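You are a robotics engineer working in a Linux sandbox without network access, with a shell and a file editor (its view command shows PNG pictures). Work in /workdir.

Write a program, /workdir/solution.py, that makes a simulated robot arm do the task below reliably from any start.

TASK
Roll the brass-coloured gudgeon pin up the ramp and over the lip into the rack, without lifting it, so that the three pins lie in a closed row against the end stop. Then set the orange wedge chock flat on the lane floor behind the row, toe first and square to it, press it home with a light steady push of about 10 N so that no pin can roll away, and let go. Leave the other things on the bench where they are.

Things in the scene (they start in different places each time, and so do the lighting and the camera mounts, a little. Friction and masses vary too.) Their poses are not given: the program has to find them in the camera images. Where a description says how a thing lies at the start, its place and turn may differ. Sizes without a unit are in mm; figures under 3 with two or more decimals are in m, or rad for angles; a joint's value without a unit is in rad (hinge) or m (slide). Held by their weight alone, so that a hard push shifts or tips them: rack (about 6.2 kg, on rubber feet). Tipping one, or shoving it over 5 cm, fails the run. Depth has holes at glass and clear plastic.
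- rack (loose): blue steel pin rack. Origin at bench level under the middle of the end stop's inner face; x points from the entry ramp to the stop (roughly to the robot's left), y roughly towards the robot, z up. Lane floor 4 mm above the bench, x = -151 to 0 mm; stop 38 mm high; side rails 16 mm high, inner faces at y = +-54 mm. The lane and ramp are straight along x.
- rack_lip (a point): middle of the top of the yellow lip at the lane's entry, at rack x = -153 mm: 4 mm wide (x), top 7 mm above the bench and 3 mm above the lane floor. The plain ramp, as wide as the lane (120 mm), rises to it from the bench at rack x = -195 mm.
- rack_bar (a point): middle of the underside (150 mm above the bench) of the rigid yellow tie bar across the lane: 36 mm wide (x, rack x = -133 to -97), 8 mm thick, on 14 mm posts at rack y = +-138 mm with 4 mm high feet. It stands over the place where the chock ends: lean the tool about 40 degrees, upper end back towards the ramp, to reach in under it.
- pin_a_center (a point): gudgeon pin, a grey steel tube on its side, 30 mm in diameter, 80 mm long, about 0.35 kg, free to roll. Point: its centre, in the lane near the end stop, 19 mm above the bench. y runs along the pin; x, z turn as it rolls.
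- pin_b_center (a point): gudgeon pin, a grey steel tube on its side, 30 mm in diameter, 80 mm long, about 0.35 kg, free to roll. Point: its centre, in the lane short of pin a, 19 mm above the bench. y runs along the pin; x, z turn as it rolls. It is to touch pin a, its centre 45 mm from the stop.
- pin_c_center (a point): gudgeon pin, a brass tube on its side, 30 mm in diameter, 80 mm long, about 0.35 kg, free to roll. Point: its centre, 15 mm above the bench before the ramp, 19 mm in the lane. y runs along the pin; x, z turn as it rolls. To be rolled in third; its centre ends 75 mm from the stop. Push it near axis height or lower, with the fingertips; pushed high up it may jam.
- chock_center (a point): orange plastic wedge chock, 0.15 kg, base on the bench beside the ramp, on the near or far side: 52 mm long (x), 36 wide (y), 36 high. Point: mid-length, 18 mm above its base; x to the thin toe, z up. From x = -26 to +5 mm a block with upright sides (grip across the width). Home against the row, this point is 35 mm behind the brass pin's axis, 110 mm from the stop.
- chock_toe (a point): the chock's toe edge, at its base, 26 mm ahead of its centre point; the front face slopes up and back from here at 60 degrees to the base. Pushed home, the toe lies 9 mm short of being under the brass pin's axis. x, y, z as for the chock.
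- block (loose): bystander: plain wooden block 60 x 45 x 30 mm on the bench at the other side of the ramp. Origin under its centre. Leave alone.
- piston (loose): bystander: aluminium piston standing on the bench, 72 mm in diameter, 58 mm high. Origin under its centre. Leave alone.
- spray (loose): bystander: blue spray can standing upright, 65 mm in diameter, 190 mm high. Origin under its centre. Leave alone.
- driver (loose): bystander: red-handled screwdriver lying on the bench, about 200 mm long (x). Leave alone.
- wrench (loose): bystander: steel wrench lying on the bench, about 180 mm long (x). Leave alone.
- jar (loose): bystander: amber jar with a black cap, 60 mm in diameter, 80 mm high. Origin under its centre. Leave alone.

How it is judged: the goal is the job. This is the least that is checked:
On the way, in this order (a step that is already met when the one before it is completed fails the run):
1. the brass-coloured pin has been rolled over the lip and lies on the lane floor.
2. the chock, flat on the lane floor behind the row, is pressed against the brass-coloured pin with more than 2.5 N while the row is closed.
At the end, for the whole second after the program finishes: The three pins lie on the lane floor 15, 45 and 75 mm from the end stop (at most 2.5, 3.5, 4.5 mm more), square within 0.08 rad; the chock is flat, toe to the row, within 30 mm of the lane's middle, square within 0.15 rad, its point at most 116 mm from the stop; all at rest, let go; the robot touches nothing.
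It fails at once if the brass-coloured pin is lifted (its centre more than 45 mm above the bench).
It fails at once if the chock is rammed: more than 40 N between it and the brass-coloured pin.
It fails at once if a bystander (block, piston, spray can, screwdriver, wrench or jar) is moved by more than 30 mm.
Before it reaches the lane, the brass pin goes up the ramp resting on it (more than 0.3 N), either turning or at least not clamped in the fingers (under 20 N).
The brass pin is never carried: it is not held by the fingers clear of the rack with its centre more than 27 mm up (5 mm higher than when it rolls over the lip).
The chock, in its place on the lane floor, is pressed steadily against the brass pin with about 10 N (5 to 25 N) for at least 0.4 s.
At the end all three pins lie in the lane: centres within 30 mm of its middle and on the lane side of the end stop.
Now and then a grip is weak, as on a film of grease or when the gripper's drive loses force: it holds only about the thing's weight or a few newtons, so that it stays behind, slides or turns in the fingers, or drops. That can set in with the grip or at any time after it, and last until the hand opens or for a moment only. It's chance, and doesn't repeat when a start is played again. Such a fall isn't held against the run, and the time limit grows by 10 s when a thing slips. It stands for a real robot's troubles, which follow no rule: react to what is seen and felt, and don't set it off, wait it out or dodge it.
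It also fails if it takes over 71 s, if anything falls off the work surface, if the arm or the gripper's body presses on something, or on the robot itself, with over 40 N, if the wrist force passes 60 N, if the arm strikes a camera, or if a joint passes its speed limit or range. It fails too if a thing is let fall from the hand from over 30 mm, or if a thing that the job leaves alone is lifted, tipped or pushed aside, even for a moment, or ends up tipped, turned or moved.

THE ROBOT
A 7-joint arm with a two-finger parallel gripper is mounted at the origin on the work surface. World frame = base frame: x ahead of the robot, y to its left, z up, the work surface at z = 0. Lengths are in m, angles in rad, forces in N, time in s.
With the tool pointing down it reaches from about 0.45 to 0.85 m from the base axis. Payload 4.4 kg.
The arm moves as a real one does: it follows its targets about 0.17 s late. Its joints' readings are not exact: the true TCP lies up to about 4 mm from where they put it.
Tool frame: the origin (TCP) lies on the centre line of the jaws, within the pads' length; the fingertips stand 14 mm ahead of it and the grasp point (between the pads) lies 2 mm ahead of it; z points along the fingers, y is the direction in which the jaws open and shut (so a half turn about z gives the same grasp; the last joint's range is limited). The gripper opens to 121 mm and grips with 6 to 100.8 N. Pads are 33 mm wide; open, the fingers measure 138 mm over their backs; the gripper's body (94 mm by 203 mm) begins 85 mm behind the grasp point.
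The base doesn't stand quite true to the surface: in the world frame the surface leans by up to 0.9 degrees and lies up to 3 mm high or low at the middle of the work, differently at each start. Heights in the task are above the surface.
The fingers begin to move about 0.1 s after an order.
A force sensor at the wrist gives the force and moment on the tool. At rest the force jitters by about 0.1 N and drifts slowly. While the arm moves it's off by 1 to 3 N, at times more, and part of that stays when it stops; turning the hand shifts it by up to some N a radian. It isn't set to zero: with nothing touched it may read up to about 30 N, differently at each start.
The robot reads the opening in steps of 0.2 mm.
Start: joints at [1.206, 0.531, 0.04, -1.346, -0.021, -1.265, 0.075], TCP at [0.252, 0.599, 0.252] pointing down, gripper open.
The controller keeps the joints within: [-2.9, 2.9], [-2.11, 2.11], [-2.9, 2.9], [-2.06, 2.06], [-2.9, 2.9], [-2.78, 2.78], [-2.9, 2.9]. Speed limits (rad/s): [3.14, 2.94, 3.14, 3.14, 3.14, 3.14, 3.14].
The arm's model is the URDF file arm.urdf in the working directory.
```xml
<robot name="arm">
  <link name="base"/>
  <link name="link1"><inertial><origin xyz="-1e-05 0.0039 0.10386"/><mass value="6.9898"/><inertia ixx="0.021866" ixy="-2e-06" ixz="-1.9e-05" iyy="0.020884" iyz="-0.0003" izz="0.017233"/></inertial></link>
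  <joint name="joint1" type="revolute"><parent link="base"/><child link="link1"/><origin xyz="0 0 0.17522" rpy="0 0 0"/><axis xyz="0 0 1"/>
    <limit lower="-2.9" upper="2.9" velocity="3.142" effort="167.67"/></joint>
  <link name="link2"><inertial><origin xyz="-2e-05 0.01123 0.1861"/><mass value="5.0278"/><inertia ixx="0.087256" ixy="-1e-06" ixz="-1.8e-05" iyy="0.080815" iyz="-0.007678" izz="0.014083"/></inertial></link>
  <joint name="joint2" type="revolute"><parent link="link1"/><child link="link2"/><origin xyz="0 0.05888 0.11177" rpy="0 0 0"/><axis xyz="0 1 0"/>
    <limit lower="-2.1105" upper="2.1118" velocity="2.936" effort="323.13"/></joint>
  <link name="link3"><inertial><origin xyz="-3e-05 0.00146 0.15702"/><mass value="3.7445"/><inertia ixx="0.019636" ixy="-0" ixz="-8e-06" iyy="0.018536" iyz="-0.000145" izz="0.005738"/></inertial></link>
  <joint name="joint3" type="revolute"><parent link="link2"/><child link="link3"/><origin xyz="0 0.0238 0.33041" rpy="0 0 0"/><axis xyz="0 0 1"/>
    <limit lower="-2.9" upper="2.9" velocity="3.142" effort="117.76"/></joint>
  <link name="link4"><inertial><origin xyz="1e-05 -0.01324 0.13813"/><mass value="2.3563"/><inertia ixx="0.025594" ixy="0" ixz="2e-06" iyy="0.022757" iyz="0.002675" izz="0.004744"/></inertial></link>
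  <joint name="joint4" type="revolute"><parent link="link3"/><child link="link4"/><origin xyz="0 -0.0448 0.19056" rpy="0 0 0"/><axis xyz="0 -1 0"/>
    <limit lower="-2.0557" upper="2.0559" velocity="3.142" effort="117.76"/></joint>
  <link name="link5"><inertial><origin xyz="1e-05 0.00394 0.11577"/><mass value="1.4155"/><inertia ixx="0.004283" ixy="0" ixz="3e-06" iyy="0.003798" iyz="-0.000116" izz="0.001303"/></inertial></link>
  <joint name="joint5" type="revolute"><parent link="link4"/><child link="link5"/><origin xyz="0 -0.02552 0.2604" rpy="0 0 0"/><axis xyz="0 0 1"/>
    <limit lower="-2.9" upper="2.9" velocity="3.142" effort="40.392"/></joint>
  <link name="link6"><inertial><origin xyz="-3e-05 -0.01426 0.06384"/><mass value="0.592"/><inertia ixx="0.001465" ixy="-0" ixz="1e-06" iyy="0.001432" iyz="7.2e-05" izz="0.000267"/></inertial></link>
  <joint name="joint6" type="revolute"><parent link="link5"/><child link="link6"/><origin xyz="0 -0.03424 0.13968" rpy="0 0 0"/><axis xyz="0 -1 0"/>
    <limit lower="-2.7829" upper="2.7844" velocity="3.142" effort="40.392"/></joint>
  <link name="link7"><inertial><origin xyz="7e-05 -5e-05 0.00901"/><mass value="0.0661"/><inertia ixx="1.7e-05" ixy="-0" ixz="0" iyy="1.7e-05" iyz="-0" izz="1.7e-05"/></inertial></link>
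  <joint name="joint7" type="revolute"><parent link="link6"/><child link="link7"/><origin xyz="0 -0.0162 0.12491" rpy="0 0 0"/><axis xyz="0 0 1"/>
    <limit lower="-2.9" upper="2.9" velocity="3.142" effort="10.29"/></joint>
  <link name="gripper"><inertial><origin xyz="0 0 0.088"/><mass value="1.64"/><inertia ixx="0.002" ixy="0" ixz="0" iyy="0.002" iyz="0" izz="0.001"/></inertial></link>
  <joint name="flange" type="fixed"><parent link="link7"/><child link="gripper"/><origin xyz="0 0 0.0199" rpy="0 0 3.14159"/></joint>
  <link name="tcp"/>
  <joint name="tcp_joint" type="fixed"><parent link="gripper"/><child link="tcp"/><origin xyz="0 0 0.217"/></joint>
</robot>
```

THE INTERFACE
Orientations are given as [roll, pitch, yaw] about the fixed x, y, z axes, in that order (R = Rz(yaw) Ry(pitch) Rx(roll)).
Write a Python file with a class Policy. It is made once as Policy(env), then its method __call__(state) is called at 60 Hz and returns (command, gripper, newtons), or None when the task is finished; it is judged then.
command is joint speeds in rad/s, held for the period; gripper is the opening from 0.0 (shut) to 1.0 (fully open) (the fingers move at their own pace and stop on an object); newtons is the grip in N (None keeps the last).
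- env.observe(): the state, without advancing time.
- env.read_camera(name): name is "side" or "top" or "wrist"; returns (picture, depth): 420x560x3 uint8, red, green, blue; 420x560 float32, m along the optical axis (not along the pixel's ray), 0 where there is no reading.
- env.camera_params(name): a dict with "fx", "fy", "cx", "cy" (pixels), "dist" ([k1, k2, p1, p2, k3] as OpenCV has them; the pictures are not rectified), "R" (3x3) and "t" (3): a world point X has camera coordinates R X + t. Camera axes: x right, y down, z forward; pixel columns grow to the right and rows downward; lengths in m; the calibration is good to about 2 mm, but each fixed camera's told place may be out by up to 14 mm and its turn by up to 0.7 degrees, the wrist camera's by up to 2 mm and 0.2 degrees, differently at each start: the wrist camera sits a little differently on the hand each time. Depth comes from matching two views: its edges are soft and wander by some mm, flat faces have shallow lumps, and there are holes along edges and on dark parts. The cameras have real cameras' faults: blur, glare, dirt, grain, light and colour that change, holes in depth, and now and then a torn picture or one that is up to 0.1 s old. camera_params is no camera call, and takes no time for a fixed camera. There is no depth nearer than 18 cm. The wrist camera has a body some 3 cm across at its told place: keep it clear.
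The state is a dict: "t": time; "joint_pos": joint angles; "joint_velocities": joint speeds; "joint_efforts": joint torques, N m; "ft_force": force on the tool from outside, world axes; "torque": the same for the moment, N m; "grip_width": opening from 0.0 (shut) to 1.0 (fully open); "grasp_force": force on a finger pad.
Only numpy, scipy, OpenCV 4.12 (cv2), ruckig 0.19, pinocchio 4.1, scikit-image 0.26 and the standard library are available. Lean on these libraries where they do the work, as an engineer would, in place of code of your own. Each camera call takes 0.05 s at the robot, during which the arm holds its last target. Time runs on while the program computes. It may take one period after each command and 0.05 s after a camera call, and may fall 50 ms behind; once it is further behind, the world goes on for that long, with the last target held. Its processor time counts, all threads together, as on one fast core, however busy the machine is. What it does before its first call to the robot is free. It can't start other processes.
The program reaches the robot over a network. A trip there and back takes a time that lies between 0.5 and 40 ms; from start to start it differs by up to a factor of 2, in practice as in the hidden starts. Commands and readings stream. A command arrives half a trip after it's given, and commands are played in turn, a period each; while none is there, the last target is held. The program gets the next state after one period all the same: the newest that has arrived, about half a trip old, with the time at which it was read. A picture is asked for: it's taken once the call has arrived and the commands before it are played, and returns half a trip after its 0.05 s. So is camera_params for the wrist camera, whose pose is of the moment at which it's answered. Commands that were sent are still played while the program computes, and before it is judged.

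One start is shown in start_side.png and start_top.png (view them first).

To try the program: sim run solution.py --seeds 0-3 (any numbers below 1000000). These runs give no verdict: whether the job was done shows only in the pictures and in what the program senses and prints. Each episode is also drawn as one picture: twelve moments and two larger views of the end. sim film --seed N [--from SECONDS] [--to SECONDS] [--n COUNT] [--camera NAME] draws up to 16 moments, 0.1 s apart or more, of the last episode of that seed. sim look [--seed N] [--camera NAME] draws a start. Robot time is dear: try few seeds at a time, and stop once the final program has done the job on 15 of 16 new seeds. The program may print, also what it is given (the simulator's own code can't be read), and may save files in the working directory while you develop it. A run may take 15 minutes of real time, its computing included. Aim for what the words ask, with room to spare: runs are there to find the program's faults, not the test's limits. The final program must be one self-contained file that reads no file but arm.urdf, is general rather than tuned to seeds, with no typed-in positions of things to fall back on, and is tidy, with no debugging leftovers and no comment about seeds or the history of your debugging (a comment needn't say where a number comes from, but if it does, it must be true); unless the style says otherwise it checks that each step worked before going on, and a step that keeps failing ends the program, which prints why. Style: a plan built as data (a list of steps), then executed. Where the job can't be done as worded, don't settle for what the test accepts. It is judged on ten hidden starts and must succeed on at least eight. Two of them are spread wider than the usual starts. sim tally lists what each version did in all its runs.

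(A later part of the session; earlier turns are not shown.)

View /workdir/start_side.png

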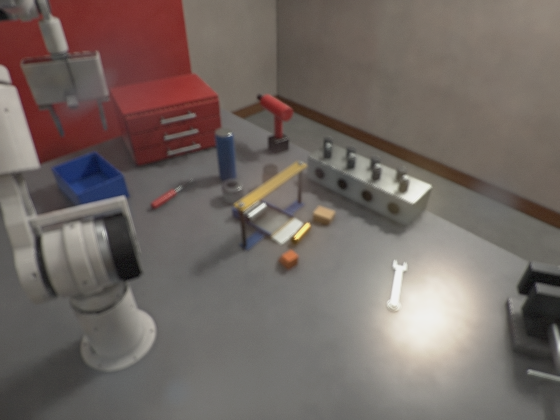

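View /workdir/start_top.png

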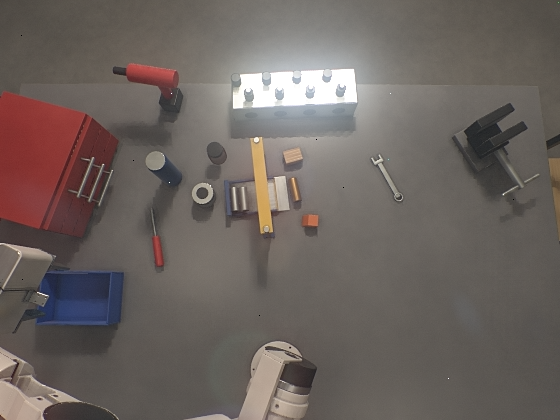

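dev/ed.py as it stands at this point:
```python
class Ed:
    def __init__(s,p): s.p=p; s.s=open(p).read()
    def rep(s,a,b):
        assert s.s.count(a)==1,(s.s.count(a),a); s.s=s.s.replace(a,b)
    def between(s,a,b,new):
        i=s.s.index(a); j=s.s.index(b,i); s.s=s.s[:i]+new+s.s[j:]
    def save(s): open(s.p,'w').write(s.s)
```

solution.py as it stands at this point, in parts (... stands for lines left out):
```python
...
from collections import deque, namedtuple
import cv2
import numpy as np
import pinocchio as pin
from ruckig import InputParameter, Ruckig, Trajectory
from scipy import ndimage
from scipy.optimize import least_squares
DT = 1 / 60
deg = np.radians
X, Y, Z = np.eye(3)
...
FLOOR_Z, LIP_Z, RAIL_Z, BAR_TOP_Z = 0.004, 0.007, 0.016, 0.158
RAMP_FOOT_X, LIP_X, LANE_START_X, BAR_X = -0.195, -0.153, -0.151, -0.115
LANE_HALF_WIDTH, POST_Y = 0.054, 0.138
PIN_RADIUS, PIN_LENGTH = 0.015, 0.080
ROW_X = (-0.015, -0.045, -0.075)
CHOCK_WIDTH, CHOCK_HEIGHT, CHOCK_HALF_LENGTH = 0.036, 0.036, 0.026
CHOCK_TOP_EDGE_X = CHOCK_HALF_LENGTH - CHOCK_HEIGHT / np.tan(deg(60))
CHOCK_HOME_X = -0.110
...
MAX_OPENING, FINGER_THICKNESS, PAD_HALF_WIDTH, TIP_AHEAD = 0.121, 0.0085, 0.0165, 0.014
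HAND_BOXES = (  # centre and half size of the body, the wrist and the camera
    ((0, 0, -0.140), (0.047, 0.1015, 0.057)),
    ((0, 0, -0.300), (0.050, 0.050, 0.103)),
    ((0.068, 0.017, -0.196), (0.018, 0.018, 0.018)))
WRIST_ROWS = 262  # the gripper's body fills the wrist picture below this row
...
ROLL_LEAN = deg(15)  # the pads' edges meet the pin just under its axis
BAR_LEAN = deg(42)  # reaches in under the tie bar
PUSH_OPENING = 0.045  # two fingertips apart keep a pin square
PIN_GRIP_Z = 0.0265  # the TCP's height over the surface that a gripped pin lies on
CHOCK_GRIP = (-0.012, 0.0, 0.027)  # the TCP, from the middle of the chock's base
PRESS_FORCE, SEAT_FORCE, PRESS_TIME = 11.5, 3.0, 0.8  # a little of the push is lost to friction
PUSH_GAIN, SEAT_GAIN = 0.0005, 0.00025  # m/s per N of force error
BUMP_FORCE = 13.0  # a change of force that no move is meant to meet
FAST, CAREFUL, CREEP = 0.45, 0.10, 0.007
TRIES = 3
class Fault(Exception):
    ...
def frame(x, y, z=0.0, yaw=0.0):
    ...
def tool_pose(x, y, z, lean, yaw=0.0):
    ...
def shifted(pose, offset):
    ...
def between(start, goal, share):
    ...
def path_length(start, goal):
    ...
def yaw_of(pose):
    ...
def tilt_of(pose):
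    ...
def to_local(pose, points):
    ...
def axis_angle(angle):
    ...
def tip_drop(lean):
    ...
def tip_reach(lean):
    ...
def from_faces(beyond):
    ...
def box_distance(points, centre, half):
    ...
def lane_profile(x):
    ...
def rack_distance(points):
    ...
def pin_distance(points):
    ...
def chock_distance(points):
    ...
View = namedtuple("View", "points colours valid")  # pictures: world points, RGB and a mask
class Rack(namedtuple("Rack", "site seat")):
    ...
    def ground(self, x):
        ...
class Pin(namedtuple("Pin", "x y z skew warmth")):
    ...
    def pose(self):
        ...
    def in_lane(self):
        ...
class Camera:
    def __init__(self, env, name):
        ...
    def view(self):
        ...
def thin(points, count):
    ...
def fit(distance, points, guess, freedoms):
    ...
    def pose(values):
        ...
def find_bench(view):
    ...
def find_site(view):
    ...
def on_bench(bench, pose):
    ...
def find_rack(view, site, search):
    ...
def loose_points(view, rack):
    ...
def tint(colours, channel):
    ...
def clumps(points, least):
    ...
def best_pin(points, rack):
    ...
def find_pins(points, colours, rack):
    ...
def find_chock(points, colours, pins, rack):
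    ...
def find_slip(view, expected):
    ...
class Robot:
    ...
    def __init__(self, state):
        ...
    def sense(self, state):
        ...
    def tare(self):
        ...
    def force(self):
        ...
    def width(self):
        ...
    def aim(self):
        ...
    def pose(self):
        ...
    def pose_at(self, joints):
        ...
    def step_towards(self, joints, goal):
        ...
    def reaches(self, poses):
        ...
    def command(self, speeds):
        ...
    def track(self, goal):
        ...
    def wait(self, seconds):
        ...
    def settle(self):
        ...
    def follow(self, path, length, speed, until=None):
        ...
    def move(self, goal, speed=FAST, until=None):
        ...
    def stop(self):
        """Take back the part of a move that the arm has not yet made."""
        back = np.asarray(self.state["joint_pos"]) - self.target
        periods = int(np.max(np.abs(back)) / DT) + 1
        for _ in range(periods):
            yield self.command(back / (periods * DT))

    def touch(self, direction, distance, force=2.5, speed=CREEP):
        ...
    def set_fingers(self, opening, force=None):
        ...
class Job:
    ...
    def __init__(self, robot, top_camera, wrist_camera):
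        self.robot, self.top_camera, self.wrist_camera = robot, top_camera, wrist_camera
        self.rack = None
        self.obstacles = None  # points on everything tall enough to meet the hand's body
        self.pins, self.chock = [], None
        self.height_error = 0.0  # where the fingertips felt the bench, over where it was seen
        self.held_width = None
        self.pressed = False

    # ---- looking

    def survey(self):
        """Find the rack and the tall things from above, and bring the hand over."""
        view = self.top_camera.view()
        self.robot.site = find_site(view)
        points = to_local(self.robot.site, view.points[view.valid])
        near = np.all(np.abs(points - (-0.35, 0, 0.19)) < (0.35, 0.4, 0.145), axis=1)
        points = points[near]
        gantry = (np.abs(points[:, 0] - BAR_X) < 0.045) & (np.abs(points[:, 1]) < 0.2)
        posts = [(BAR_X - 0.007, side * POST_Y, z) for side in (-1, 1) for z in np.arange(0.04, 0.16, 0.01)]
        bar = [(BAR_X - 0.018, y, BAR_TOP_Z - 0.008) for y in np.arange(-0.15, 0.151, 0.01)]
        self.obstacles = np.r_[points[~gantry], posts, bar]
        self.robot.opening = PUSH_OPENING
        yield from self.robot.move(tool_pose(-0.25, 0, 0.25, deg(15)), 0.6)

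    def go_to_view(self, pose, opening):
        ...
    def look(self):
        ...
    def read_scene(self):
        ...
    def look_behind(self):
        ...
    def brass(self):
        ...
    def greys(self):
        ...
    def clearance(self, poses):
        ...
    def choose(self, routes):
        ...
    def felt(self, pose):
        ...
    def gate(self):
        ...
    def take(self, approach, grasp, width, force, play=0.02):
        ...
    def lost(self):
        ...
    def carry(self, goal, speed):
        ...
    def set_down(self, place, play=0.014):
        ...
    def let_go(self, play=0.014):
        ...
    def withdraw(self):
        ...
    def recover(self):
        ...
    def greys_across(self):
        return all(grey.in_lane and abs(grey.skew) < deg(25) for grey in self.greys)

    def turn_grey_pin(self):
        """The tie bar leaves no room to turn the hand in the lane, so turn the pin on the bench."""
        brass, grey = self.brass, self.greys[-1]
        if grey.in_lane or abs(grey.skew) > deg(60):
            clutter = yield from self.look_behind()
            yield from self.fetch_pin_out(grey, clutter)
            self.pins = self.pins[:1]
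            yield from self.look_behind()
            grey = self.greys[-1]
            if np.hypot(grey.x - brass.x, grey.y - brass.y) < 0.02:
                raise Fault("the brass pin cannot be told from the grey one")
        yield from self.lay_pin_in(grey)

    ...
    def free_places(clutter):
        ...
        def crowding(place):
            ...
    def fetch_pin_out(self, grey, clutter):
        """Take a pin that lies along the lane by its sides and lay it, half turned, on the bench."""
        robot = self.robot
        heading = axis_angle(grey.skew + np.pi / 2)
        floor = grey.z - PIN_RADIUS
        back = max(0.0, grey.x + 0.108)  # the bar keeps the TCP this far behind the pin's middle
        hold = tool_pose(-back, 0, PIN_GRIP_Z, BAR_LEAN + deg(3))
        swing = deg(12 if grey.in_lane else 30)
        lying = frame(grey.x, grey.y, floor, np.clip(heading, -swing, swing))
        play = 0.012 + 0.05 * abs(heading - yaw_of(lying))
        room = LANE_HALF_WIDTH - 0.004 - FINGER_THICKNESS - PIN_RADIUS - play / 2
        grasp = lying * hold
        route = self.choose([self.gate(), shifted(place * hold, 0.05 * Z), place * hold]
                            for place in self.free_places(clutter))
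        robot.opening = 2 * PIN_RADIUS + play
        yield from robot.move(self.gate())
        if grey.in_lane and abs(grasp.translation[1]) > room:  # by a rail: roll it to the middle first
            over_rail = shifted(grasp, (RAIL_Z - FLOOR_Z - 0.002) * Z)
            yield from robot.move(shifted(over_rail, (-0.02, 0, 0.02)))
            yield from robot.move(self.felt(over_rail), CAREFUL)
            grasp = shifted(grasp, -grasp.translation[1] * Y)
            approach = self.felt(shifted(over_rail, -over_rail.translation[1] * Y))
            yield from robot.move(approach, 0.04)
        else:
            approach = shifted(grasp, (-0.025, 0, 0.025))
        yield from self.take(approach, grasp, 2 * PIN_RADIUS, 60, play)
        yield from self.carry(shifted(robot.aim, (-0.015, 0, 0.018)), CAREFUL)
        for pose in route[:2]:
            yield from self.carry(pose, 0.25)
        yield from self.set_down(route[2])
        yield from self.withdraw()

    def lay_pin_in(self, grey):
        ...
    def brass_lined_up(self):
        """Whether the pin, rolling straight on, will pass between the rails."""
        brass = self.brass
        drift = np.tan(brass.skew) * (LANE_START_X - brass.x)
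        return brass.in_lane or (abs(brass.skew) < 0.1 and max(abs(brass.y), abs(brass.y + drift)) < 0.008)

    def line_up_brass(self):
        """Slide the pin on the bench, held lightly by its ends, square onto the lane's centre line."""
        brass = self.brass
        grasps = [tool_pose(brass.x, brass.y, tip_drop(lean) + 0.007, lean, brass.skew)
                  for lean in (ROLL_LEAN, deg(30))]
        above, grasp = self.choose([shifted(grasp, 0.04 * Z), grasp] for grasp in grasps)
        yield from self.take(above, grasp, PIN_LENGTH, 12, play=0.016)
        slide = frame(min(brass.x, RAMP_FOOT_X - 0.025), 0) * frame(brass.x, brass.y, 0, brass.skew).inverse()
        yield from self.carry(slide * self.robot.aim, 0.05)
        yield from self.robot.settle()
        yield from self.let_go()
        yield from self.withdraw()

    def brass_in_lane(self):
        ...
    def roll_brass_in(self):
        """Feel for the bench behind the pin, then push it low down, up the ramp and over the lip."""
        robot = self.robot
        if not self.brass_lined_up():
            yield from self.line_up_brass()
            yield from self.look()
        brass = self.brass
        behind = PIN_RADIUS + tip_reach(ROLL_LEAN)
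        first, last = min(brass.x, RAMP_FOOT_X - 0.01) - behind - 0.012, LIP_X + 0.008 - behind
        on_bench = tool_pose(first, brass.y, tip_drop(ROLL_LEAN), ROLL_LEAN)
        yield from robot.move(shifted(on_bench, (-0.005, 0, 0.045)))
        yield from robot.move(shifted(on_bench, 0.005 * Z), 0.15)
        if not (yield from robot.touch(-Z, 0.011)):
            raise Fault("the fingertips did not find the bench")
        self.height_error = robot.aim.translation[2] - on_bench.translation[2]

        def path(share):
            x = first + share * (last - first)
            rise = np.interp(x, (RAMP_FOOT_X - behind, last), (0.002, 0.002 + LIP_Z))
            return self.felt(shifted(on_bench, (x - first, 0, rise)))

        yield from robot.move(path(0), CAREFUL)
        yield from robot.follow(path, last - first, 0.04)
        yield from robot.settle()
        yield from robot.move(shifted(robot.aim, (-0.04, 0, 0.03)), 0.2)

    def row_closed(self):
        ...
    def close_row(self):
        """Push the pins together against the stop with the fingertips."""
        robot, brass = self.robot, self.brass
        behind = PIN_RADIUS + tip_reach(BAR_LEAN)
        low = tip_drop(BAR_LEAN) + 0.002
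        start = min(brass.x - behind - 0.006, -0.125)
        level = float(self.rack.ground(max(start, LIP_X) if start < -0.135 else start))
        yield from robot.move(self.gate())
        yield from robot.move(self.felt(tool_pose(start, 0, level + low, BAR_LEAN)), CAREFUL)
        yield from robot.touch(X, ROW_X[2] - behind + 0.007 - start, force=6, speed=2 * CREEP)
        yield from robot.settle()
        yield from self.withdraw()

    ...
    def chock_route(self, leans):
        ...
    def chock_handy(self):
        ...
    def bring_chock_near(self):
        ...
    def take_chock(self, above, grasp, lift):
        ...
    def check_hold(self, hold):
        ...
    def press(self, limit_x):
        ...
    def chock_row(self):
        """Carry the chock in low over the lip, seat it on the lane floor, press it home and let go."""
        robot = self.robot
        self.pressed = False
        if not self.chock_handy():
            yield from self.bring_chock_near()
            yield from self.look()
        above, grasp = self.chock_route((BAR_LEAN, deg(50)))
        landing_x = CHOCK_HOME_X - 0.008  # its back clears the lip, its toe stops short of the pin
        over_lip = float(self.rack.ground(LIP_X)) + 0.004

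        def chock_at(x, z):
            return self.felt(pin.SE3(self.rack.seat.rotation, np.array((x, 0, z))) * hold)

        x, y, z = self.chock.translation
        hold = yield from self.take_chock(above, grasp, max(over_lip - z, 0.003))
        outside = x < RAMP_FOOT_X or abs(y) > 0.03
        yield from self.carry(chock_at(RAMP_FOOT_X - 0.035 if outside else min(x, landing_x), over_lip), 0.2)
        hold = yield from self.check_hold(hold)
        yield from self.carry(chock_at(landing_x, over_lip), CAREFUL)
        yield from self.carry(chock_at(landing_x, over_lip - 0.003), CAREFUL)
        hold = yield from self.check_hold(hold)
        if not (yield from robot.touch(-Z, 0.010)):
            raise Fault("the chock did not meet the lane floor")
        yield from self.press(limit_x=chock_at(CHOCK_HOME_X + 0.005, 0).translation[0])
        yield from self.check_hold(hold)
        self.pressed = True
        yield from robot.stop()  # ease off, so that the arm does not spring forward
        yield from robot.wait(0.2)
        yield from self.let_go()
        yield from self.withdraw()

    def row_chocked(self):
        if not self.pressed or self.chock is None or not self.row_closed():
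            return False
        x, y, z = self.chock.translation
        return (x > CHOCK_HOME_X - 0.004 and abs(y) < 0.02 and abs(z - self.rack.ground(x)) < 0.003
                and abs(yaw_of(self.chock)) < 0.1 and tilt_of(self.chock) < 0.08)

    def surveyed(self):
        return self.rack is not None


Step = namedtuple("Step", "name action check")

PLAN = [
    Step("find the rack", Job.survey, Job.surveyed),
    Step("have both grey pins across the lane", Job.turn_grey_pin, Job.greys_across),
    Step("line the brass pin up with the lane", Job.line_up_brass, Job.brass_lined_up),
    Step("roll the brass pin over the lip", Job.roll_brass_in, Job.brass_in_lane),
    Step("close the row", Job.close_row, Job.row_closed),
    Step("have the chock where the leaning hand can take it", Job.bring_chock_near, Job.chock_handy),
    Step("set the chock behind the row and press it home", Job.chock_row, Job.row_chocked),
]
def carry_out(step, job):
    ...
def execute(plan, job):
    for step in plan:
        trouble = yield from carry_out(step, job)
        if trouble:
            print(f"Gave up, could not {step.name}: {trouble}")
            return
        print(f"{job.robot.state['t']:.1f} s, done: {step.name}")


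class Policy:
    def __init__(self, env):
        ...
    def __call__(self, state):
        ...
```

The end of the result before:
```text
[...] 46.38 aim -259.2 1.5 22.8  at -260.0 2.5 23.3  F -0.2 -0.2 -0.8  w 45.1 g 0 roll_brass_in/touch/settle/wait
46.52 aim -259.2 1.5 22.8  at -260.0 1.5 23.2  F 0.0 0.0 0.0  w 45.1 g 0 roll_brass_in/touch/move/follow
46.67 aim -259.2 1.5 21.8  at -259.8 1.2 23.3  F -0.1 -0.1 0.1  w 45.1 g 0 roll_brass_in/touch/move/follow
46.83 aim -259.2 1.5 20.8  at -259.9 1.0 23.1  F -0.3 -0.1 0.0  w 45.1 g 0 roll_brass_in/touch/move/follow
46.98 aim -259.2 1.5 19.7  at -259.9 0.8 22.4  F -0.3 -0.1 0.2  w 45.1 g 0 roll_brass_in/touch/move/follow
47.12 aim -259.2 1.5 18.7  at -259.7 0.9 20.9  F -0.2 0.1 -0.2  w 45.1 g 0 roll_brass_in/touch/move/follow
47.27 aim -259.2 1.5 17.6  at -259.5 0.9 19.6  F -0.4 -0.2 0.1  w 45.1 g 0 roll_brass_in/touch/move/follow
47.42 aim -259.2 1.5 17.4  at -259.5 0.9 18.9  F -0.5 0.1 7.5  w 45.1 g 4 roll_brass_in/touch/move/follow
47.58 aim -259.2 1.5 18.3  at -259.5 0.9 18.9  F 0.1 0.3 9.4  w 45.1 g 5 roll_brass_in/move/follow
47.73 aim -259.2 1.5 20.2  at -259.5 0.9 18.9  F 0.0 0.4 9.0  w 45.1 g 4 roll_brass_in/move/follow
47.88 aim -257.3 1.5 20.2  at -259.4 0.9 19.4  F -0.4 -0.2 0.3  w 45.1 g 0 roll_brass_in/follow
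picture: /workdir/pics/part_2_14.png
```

```bash
cd /workdir; python - <<'E'
import sys; sys.path.insert(0,'dev')
from ed import Ed
e=Ed('solution.py')
e.rep("""        yield from robot.move(shifted(on_bench, (-0.005, 0, 0.045)))
""","""        robot.opening = PUSH_OPENING
        yield from robot.move(shifted(on_bench, (-0.005, 0, 0.045)))
        yield from robot.set_fingers(PUSH_OPENING)
""")
e.rep("""        yield from robot.move(self.gate())
        yield from robot.move(self.felt(tool_pose(start""","""        yield from robot.move(self.gate())
        yield from robot.set_fingers(PUSH_OPENING)
        yield from robot.move(self.felt(tool_pose(start""")
e.rep("behind + 0.007 - start, force=6","behind + 0.010 - start, force=7")
e.rep("""        return brass.in_lane or (abs(brass.skew) < 0.1 and max(abs(brass.y), abs(brass.y + drift)) < 0.008)
""","""        on_course = abs(brass.skew) < 0.1 and max(abs(brass.y), abs(brass.y + drift)) < 0.008
        return brass.in_lane or (on_course and brass.x > RAMP_FOOT_X - 0.07)
""")
e.rep("Whether the pin, rolling straight on, will pass between the rails.","Whether the pin lies near the ramp and, rolling straight on, will pass between the rails.")
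e.rep("""        slide = frame(min(brass.x, RAMP_FOOT_X - 0.025), 0) * frame(brass.x, brass.y, 0, brass.skew).inverse()
        yield from self.carry(slide * self.robot.aim, 0.05)
""","""        before_ramp = frame(np.clip(brass.x, RAMP_FOOT_X - 0.045, RAMP_FOOT_X - 0.025), 0, brass.z)
        yield from self.carry(before_ramp * brass.pose.inverse() * self.robot.aim, 0.06)
""")
e.rep("""            yield self.command(back / (periods * DT))
""","""            yield self.command(back / (periods * DT))
        yield from self.wait(0.25)
""")
e.rep("does not spring forward\n        yield from robot.wait(0.2)\n","does not spring forward\n")
e.rep("abs(grey.skew) < deg(25)","abs(grey.skew) < deg(40)")
e.rep("            self.pins = self.pins[:1]\n","            self.pins = [seen for seen in self.pins if seen is not grey]\n")
e.rep("""        self.pressed = True
""","""        self.pressed_with = -robot.force[0]
""")
e.rep("        self.pressed = False\n        if not self.chock_handy","        self.pressed_with = None\n        if not self.chock_handy")
e.rep("        self.pressed = False\n","        self.pressed_with = None  # the force that the chock was pressed home with\n")
e.rep("if not self.pressed or","if self.pressed_with is None or")
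e.rep('''    def surveyed(self):
        return self.rack is not None
''','''    def summary(self):
        pins = ", ".join(f"{-1000 * seen.x:.1f}" for seen in self.pins)
        return (f"Pins {pins} mm and chock {-1000 * self.chock.translation[0]:.1f} mm from the stop, "
                f"pressed with {self.pressed_with:.1f} N.")
''')
e.rep('''    def survey(self):''','''    def surveyed(self):
        return self.rack is not None

    def survey(self):''')
e.rep('''done: {step.name}")
''','''done: {step.name}")
    print(job.summary())
''')
e.save()
E
. dev/t.sh; t 14 pinout 99 | grep -v pins; awk 'length>110' solution.py; sed -n '/^# -* the job/,$p' solution.py
```

```text
seed 14: ran (60.17 s, 1.52 s of it while the program computed)
  peaks (forces smoothed over 0.04 s; joint_speed as a share of its limit): {'wrist_N': 35.23, 'joint_speed': 0.79}
       INJECT pinout 9.0417
    49.2 s, trying to roll the brass pin over the lip: the hand met something
    54.0 s, trying to roll the brass pin over the lip: the hand met something
    58.9 s, trying to roll the brass pin over the lip: the hand met something
    Gave up, could not roll the brass pin over the lip: the hand met something
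       log data/r_500_10.pkl
# ---------------------------------------------------------------- the job

class Job:
    """What is known of the scene, and the actions and checks that the plan is made of."""

    def __init__(self, robot, top_camera, wrist_camera):
        self.robot, self.top_camera, self.wrist_camera = robot, top_camera, wrist_camera
        self.rack = None
        self.obstacles = None  # points on everything tall enough to meet the hand's body
        self.pins, self.chock = [], None
        self.height_error = 0.0  # where the fingertips felt the bench, over where it was seen
        self.held_width = None
        self.pressed_with = None  # the force that the chock was pressed home with

    # ---- looking

    def surveyed(self):
        return self.rack is not None

    def survey(self):
        """Find the rack and the tall things from above, and bring the hand over."""
        view = self.top_camera.view()
        self.robot.site = find_site(view)
        points = to_local(self.robot.site, view.points[view.valid])
        near = np.all(np.abs(points - (-0.35, 0, 0.19)) < (0.35, 0.4, 0.145), axis=1)
        points = points[near]
        gantry = (np.abs(points[:, 0] - BAR_X) < 0.045) & (np.abs(points[:, 1]) < 0.2)
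        posts = [(BAR_X - 0.007, side * POST_Y, z) for side in (-1, 1) for z in np.arange(0.04, 0.16, 0.01)]
        bar = [(BAR_X - 0.018, y, BAR_TOP_Z - 0.008) for y in np.arange(-0.15, 0.151, 0.01)]
        self.obstacles = np.r_[points[~gantry], posts, bar]
        self.robot.opening = PUSH_OPENING
        yield from self.robot.move(tool_pose(-0.25, 0, 0.25, deg(15)), 0.6)

    def go_to_view(self, pose, opening):
        """Go to a viewing pose, swung round the lip as far as reach and clearance call for."""
        orbits = [frame(LIP_X, 0, 0, deg(turn)) * frame(-LIP_X, 0) for turn in (0, -12, 12, -24)]
        self.robot.opening = opening
        yield from self.robot.move(self.choose([orbit * pose] for orbit in orbits)[0])
        yield from self.robot.settle()

    def look(self):
        """See the rack, the pins and the chock, taking a new picture if one of them is missing."""
        yield from self.go_to_view(tool_pose(-0.333, 0, 0.125, deg(28)), PUSH_OPENING)
        for tries_left in reversed(range(TRIES)):
            try:
                self.read_scene()
                if len(self.pins) == 3 and self.chock is not None:
                    return
            except Fault:
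                if not tries_left:
                    raise
            yield from self.robot.wait(0.1)
        if len(self.pins) < 3:
            yield from self.look_behind()

    def read_scene(self):
        view = self.wrist_camera.view()
        self.rack = find_rack(view, self.robot.site, 0.004 if self.rack else 0.032)
        self.robot.site = self.rack.site
        points, colours = loose_points(view, self.rack)
        self.pins = find_pins(points, colours, self.rack)
        self.chock = find_chock(points, colours, self.pins, self.rack)

    def look_behind(self):
        """See the bench behind the ramp and the pins on it. Returns the points of what lies there."""
        yield from self.go_to_view(tool_pose(-0.38, 0, 0.16, deg(10)), MAX_OPENING)
        in_lane = [seen for seen in self.pins if seen.in_lane]
        for _ in range(TRIES):
            view = self.wrist_camera.view()
            rack = self.rack._replace(site=on_bench(find_bench(view), self.rack.site))
            points, colours = loose_points(view, rack)
            self.pins = in_lane + [seen for seen in find_pins(points, colours, rack) if not seen.in_lane]
            if len(self.pins) == 3:
                return points
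            yield from self.robot.wait(0.1)
        raise Fault(f"{len(self.pins)} pins are in view, not 3")

    @property
    def brass(self):
        """The yellowest of the three pins."""
        if len(self.pins) != 3:
            raise Fault(f"{len(self.pins)} pins are in view, not 3")
        return max(self.pins, key=lambda seen: seen.warmth)

    @property
    def greys(self):
        return [seen for seen in self.pins if seen is not self.brass]

    def clearance(self, poses):
        return min(box_distance(to_local(pose, self.obstacles), *box).min()
                   for pose in poses for box in HAND_BOXES)

    def choose(self, routes):
        """The first route (a list of tool poses) in reach and well clear, or else the clearest."""
        best, best_gap = None, 0.002
        for route in routes:
            gap = self.clearance(route)
            if gap > best_gap and self.robot.reaches(route):
                if gap > 0.012:
                    return route
                best, best_gap = route, gap
        if best is None:
            raise Fault("no pose for the hand is both within reach and clear")
        return best

    # ---- handling

    def felt(self, pose):
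        """A pose from the camera, corrected by what the fingertips felt of the bench's height."""
        return shifted(pose, self.height_error * Z)

    def gate(self):
        """Over the ramp's foot, leaning: the way in under the bar and out again."""
        return tool_pose(-0.2, 0, 0.085, BAR_LEAN)

    def take(self, approach, grasp, width, force, play=0.02):
        """Come in with the jaws a little wider than the thing, and close them on it."""
        robot = self.robot
        robot.opening = width + play
        yield from robot.move(approach)
        yield from robot.set_fingers(width + play)
        yield from robot.move(self.felt(grasp), CAREFUL)
        yield from robot.settle()
        yield from robot.set_fingers(0.0, force)
        if abs(robot.width - width) > 0.004:
            raise Fault(f"the jaws closed to {robot.width * 1000:.0f} mm, not {width * 1000:.0f}")
        self.held_width = width

    def lost(self):
        return self.robot.width < self.held_width - 0.005

    def carry(self, goal, speed):
        if (yield from self.robot.move(goal, speed, until=self.lost)):
            raise Fault("it slipped out of the fingers")

    def set_down(self, place, play=0.014):
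        """Lower what is held until it rests on the surface, near the given tool pose, and let go."""
        yield from self.carry(shifted(self.felt(place), 0.004 * Z), CAREFUL)
        if not (yield from self.robot.touch(-Z, 0.009)):
            raise Fault("it did not come to rest on anything")
        yield from self.let_go(play)

    def let_go(self, play=0.014):
        width, self.held_width = self.held_width, None
        yield from self.robot.set_fingers(width + play)

    def withdraw(self):
        """Take the hand up and away: by the gate if it is in the lane."""
        here = self.robot.aim
        if here.translation[0] > RAMP_FOOT_X and abs(here.translation[1]) < LANE_HALF_WIDTH:
            yield from self.robot.move(shifted(here, (-0.045, 0, 0.045)), 0.2)
        elif here.translation[2] < 0.07:
            yield from self.robot.move(shifted(here, 0.045 * Z), 0.2)

    def recover(self):
        """After a fault: put down anything held, free the fingers, back away and look afresh."""
        robot = self.robot
        if self.rack is None:
            return
        if self.held_width is not None and not self.lost():
            if robot.force[2] < 2:
                yield from robot.touch(-Z, robot.aim.translation[2] - 0.02, speed=2 * CREEP)
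            yield from self.let_go(0.008)
        elif robot.opening == 0:
            self.held_width = None
            yield from robot.set_fingers(min(robot.width + 0.008, MAX_OPENING))
        yield from self.withdraw()
        yield from self.look()

    # ---- the grey pins

    def greys_across(self):
        return all(grey.in_lane and abs(grey.skew) < deg(40) for grey in self.greys)

    def turn_grey_pin(self):
        """The tie bar leaves no room to turn the hand in the lane, so turn the pin on the bench."""
        brass, grey = self.brass, self.greys[-1]
        if grey.in_lane or abs(grey.skew) > deg(60):
            clutter = yield from self.look_behind()
            yield from self.fetch_pin_out(grey, clutter)
            self.pins = [seen for seen in self.pins if seen is not grey]
            yield from self.look_behind()
            grey = self.greys[-1]
            if np.hypot(grey.x - brass.x, grey.y - brass.y) < 0.02:
                raise Fault("the brass pin cannot be told from the grey one")
        yield from self.lay_pin_in(grey)

    @staticmethod
    def free_places(clutter):
        """Poses on the bench behind the ramp, half turned to the lane, the least crowded first."""
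        places = [frame(x, y, 0, deg(turn)) for x in (-0.31, -0.325, -0.34) for y in (0, 0.025, -0.025)
                  for turn in (-50, 50)]

        def crowding(place):
            return np.sum(box_distance(to_local(place, clutter), (0, 0, 0), (0.068, 0.03, 0.04)) < 0) // 15

        return sorted(places, key=crowding)

    def fetch_pin_out(self, grey, clutter):
        """Take a pin that lies along the lane by its sides and lay it, half turned, on the bench."""
        robot = self.robot
        heading = axis_angle(grey.skew + np.pi / 2)
        floor = grey.z - PIN_RADIUS
        back = max(0.0, grey.x + 0.108)  # the bar keeps the TCP this far behind the pin's middle
        hold = tool_pose(-back, 0, PIN_GRIP_Z, BAR_LEAN + deg(3))
        swing = deg(12 if grey.in_lane else 30)
        lying = frame(grey.x, grey.y, floor, np.clip(heading, -swing, swing))
        play = 0.012 + 0.05 * abs(heading - yaw_of(lying))
        room = LANE_HALF_WIDTH - 0.004 - FINGER_THICKNESS - PIN_RADIUS - play / 2
        grasp = lying * hold
        route = self.choose([self.gate(), shifted(place * hold, 0.05 * Z), place * hold]
                            for place in self.free_places(clutter))
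        robot.opening = 2 * PIN_RADIUS + play
        yield from robot.move(self.gate())
        if grey.in_lane and abs(grasp.translation[1]) > room:  # by a rail: roll it to the middle first
            over_rail = shifted(grasp, (RAIL_Z - FLOOR_Z - 0.002) * Z)
            yield from robot.move(shifted(over_rail, (-0.02, 0, 0.02)))
            yield from robot.move(self.felt(over_rail), CAREFUL)
            grasp = shifted(grasp, -grasp.translation[1] * Y)
            approach = self.felt(shifted(over_rail, -over_rail.translation[1] * Y))
            yield from robot.move(approach, 0.04)
        else:
            approach = shifted(grasp, (-0.025, 0, 0.025))
        yield from self.take(approach, grasp, 2 * PIN_RADIUS, 60, play)
        yield from self.carry(shifted(robot.aim, (-0.015, 0, 0.018)), CAREFUL)
        for pose in route[:2]:
            yield from self.carry(pose, 0.25)
        yield from self.set_down(route[2])
        yield from self.withdraw()

    def lay_pin_in(self, grey):
        """Take a pin from the bench by its ends and lay it square in the lane."""
        grasps = [tool_pose(grey.x, grey.y, grey.z - PIN_RADIUS + PIN_GRIP_Z, deg(lean), grey.skew)
                  for lean in (30, 15, 42, 0)]
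        above, grasp = self.choose([shifted(grasp, 0.05 * Z), grasp] for grasp in grasps)
        yield from self.take(above, grasp, PIN_LENGTH, 50)
        yield from self.carry(above, 0.2)
        yield from self.carry(self.gate(), 0.25)
        centre = grasp.inverse().act(grey.pose.translation)
        place = tool_pose(-0.112, 0, float(self.rack.ground(-0.112)) + PIN_RADIUS, BAR_LEAN)
        place = shifted(place, -place.rotation @ centre)
        yield from self.carry(shifted(place, (-0.012, 0, 0.022)), 0.2)
        yield from self.set_down(place, play=0.005)
        yield from self.withdraw()

    # ---- the brass pin

    def brass_lined_up(self):
        """Whether the pin lies near the ramp and, rolling straight on, will pass between the rails."""
        brass = self.brass
        drift = np.tan(brass.skew) * (LANE_START_X - brass.x)
        on_course = abs(brass.skew) < 0.1 and max(abs(brass.y), abs(brass.y + drift)) < 0.008
        return brass.in_lane or (on_course and brass.x > RAMP_FOOT_X - 0.07)

    def line_up_brass(self):
        """Slide the pin on the bench, held lightly by its ends, square onto the lane's centre line."""
        brass = self.brass
        grasps = [tool_pose(brass.x, brass.y, tip_drop(lean) + 0.007, lean, brass.skew)
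                  for lean in (ROLL_LEAN, deg(30))]
        above, grasp = self.choose([shifted(grasp, 0.04 * Z), grasp] for grasp in grasps)
        yield from self.take(above, grasp, PIN_LENGTH, 12, play=0.016)
        before_ramp = frame(np.clip(brass.x, RAMP_FOOT_X - 0.045, RAMP_FOOT_X - 0.025), 0, brass.z)
        yield from self.carry(before_ramp * brass.pose.inverse() * self.robot.aim, 0.06)
        yield from self.robot.settle()
        yield from self.let_go()
        yield from self.withdraw()

    def brass_in_lane(self):
        return self.brass.in_lane

    def roll_brass_in(self):
        """Feel for the bench behind the pin, then push it low down, up the ramp and over the lip."""
        robot = self.robot
        if not self.brass_lined_up():
            yield from self.line_up_brass()
            yield from self.look()
        brass = self.brass
        behind = PIN_RADIUS + tip_reach(ROLL_LEAN)
        first, last = min(brass.x, RAMP_FOOT_X - 0.01) - behind - 0.012, LIP_X + 0.008 - behind
        on_bench = tool_pose(first, brass.y, tip_drop(ROLL_LEAN), ROLL_LEAN)
        robot.opening = PUSH_OPENING
        yield from robot.move(shifted(on_bench, (-0.005, 0, 0.045)))
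        yield from robot.set_fingers(PUSH_OPENING)
        yield from robot.move(shifted(on_bench, 0.005 * Z), 0.15)
        if not (yield from robot.touch(-Z, 0.011)):
            raise Fault("the fingertips did not find the bench")
        self.height_error = robot.aim.translation[2] - on_bench.translation[2]

        def path(share):
            x = first + share * (last - first)
            rise = np.interp(x, (RAMP_FOOT_X - behind, last), (0.002, 0.002 + LIP_Z))
            return self.felt(shifted(on_bench, (x - first, 0, rise)))

        yield from robot.move(path(0), CAREFUL)
        yield from robot.follow(path, last - first, 0.04)
        yield from robot.settle()
        yield from robot.move(shifted(robot.aim, (-0.04, 0, 0.03)), 0.2)

    def row_closed(self):
        row = [seen for seen in self.pins if seen.in_lane]
        return (len(row) == 3 and row[2] is self.brass
                and all(abs(seen.x - x) < 0.003 and abs(seen.skew) < 0.06 for seen, x in zip(row, ROW_X)))

    def close_row(self):
        """Push the pins together against the stop with the fingertips."""
        robot, brass = self.robot, self.brass
        behind = PIN_RADIUS + tip_reach(BAR_LEAN)
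        low = tip_drop(BAR_LEAN) + 0.002
        start = min(brass.x - behind - 0.006, -0.125)
        level = float(self.rack.ground(max(start, LIP_X) if start < -0.135 else start))
        yield from robot.move(self.gate())
        yield from robot.set_fingers(PUSH_OPENING)
        yield from robot.move(self.felt(tool_pose(start, 0, level + low, BAR_LEAN)), CAREFUL)
        yield from robot.touch(X, ROW_X[2] - behind + 0.010 - start, force=7, speed=2 * CREEP)
        yield from robot.settle()
        yield from self.withdraw()

    # ---- the chock

    def chock_route(self, leans):
        """Tool poses over the chock and at it, for the first of the leans that will do."""
        if self.chock is None:
            raise Fault("the chock is not in view, standing on its base")
        in_rack = self.chock.translation[0] > RAMP_FOOT_X and abs(self.chock.translation[1]) < 0.06
        away = np.array((-0.04, 0, 0.04) if in_rack else (0, 0, 0.045))
        grasps = (self.chock * tool_pose(*CHOCK_GRIP, lean) for lean in leans)
        return self.choose([shifted(grasp, away), grasp] for grasp in grasps)

    def chock_handy(self):
        """Whether the chock can be taken with the lean that is needed under the bar."""
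        try:
            route = self.chock_route((BAR_LEAN, deg(50)))
        except Fault:
            return False
        return self.clearance(route) > 0.012

    def bring_chock_near(self):
        """Take the chock with whatever lean will do and stand it before the ramp, toe first."""
        above, grasp = self.chock_route(deg((25, 10, 0, -10, -20, 58)))
        place = frame(RAMP_FOOT_X - 0.055, 0) * self.chock.inverse() * grasp
        yield from self.take_chock(above, grasp, 0.010)
        yield from self.carry(shifted(self.felt(place), 0.010 * Z), 0.15)
        yield from self.set_down(place)
        yield from self.withdraw()

    def take_chock(self, above, grasp, lift):
        """Grip the chock and raise it a little. Returns the tool's pose on it."""
        yield from self.take(above, grasp, CHOCK_WIDTH, 50)
        yield from self.carry(shifted(self.robot.aim, lift * Z), CAREFUL)
        return (yield from self.check_hold(self.chock.inverse() * grasp))

    def check_hold(self, hold):
        """The tool's pose on the held chock as the wrist camera sees it. A slip is a fault."""
        yield from self.robot.settle()
        for _ in range(2):
            slip = find_slip(self.wrist_camera.view(), self.robot.site * self.robot.pose * hold.inverse())
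            if slip is not None and tilt_of(slip) < 0.06 and np.linalg.norm(slip.translation) < 0.006:
                return slip.inverse() * hold
            yield from self.robot.wait(0.1)
        raise Fault("the chock has slipped in the fingers")

    def press(self, limit_x):
        """Keep the chock seated and push it on until the force has been steady for long enough."""
        robot = self.robot
        goal, steady = robot.aim, 0.0
        for _ in range(round(7 / DT)):
            push, seat = -robot.force[0], robot.force[2]
            steady = steady + DT if abs(push - PRESS_FORCE) < 2 else 0.0
            if steady > PRESS_TIME:
                return
            if self.lost() or robot.pose.translation[0] > limit_x:
                raise Fault("the chock gives way in the fingers")
            velocity = PUSH_GAIN * (PRESS_FORCE - push) * X + SEAT_GAIN * (seat - SEAT_FORCE) * Z
            goal = shifted(goal, velocity * DT)
            yield robot.track(goal)
        raise Fault("the push did not become steady")

    def chock_row(self):
        """Carry the chock in low over the lip, seat it on the lane floor, press it home and let go."""
        robot = self.robot
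        self.pressed_with = None
        if not self.chock_handy():
            yield from self.bring_chock_near()
            yield from self.look()
        above, grasp = self.chock_route((BAR_LEAN, deg(50)))
        landing_x = CHOCK_HOME_X - 0.008  # its back clears the lip, its toe stops short of the pin
        over_lip = float(self.rack.ground(LIP_X)) + 0.004

        def chock_at(x, z):
            return self.felt(pin.SE3(self.rack.seat.rotation, np.array((x, 0, z))) * hold)

        x, y, z = self.chock.translation
        hold = yield from self.take_chock(above, grasp, max(over_lip - z, 0.003))
        outside = x < RAMP_FOOT_X or abs(y) > 0.03
        yield from self.carry(chock_at(RAMP_FOOT_X - 0.035 if outside else min(x, landing_x), over_lip), 0.2)
        hold = yield from self.check_hold(hold)
        yield from self.carry(chock_at(landing_x, over_lip), CAREFUL)
        yield from self.carry(chock_at(landing_x, over_lip - 0.003), CAREFUL)
        hold = yield from self.check_hold(hold)
        if not (yield from robot.touch(-Z, 0.010)):
            raise Fault("the chock did not meet the lane floor")
        yield from self.press(limit_x=chock_at(CHOCK_HOME_X + 0.005, 0).translation[0])
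        yield from self.check_hold(hold)
        self.pressed_with = -robot.force[0]
        yield from robot.stop()  # ease off, so that the arm does not spring forward
        yield from self.let_go()
        yield from self.withdraw()

    def row_chocked(self):
        if self.pressed_with is None or self.chock is None or not self.row_closed():
            return False
        x, y, z = self.chock.translation
        return (x > CHOCK_HOME_X - 0.004 and abs(y) < 0.02 and abs(z - self.rack.ground(x)) < 0.003
                and abs(yaw_of(self.chock)) < 0.1 and tilt_of(self.chock) < 0.08)

    def summary(self):
        pins = ", ".join(f"{-1000 * seen.x:.1f}" for seen in self.pins)
        return (f"Pins {pins} mm and chock {-1000 * self.chock.translation[0]:.1f} mm from the stop, "
                f"pressed with {self.pressed_with:.1f} N.")


Step = namedtuple("Step", "name action check")

PLAN = [
    Step("find the rack", Job.survey, Job.surveyed),
    Step("have both grey pins across the lane", Job.turn_grey_pin, Job.greys_across),
    Step("line the brass pin up with the lane", Job.line_up_brass, Job.brass_lined_up),
    Step("roll the brass pin over the lip", Job.roll_brass_in, Job.brass_in_lane),
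    Step("close the row", Job.close_row, Job.row_closed),
    Step("have the chock where the leaning hand can take it", Job.bring_chock_near, Job.chock_handy),
    Step("set the chock behind the row and press it home", Job.chock_row, Job.row_chocked),
]


def carry_out(step, job):
    """Act, look and check until the step is done. Returns None, or else why it was given up."""
    trouble = None
    for _ in range(TRIES):
        try:
            if trouble:
                yield from job.recover()
            if not step.check(job):
                yield from step.action(job)
                yield from job.look()
            if step.check(job):
                return None
            trouble = "the result does not look right"
        except Fault as fault:
            trouble = str(fault)
        print(f"{job.robot.state['t']:.1f} s, trying to {step.name}: {trouble}")
    return trouble


def execute(plan, job):
    for step in plan:
        trouble = yield from carry_out(step, job)
        if trouble:
            print(f"Gave up, could not {step.name}: {trouble}")
            return
        print(f"{job.robot.state['t']:.1f} s, done: {step.name}")
    print(job.summary())


class Policy:
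    def __init__(self, env):
        cameras = Camera(env, "top"), Camera(env, "wrist")
        self.robot = Robot(env.observe())
        self.job = Job(self.robot, *cameras)
        self.commands = execute(PLAN, self.job)

    def __call__(self, state):
        self.robot.sense(state)
        return next(self.commands, None)
```

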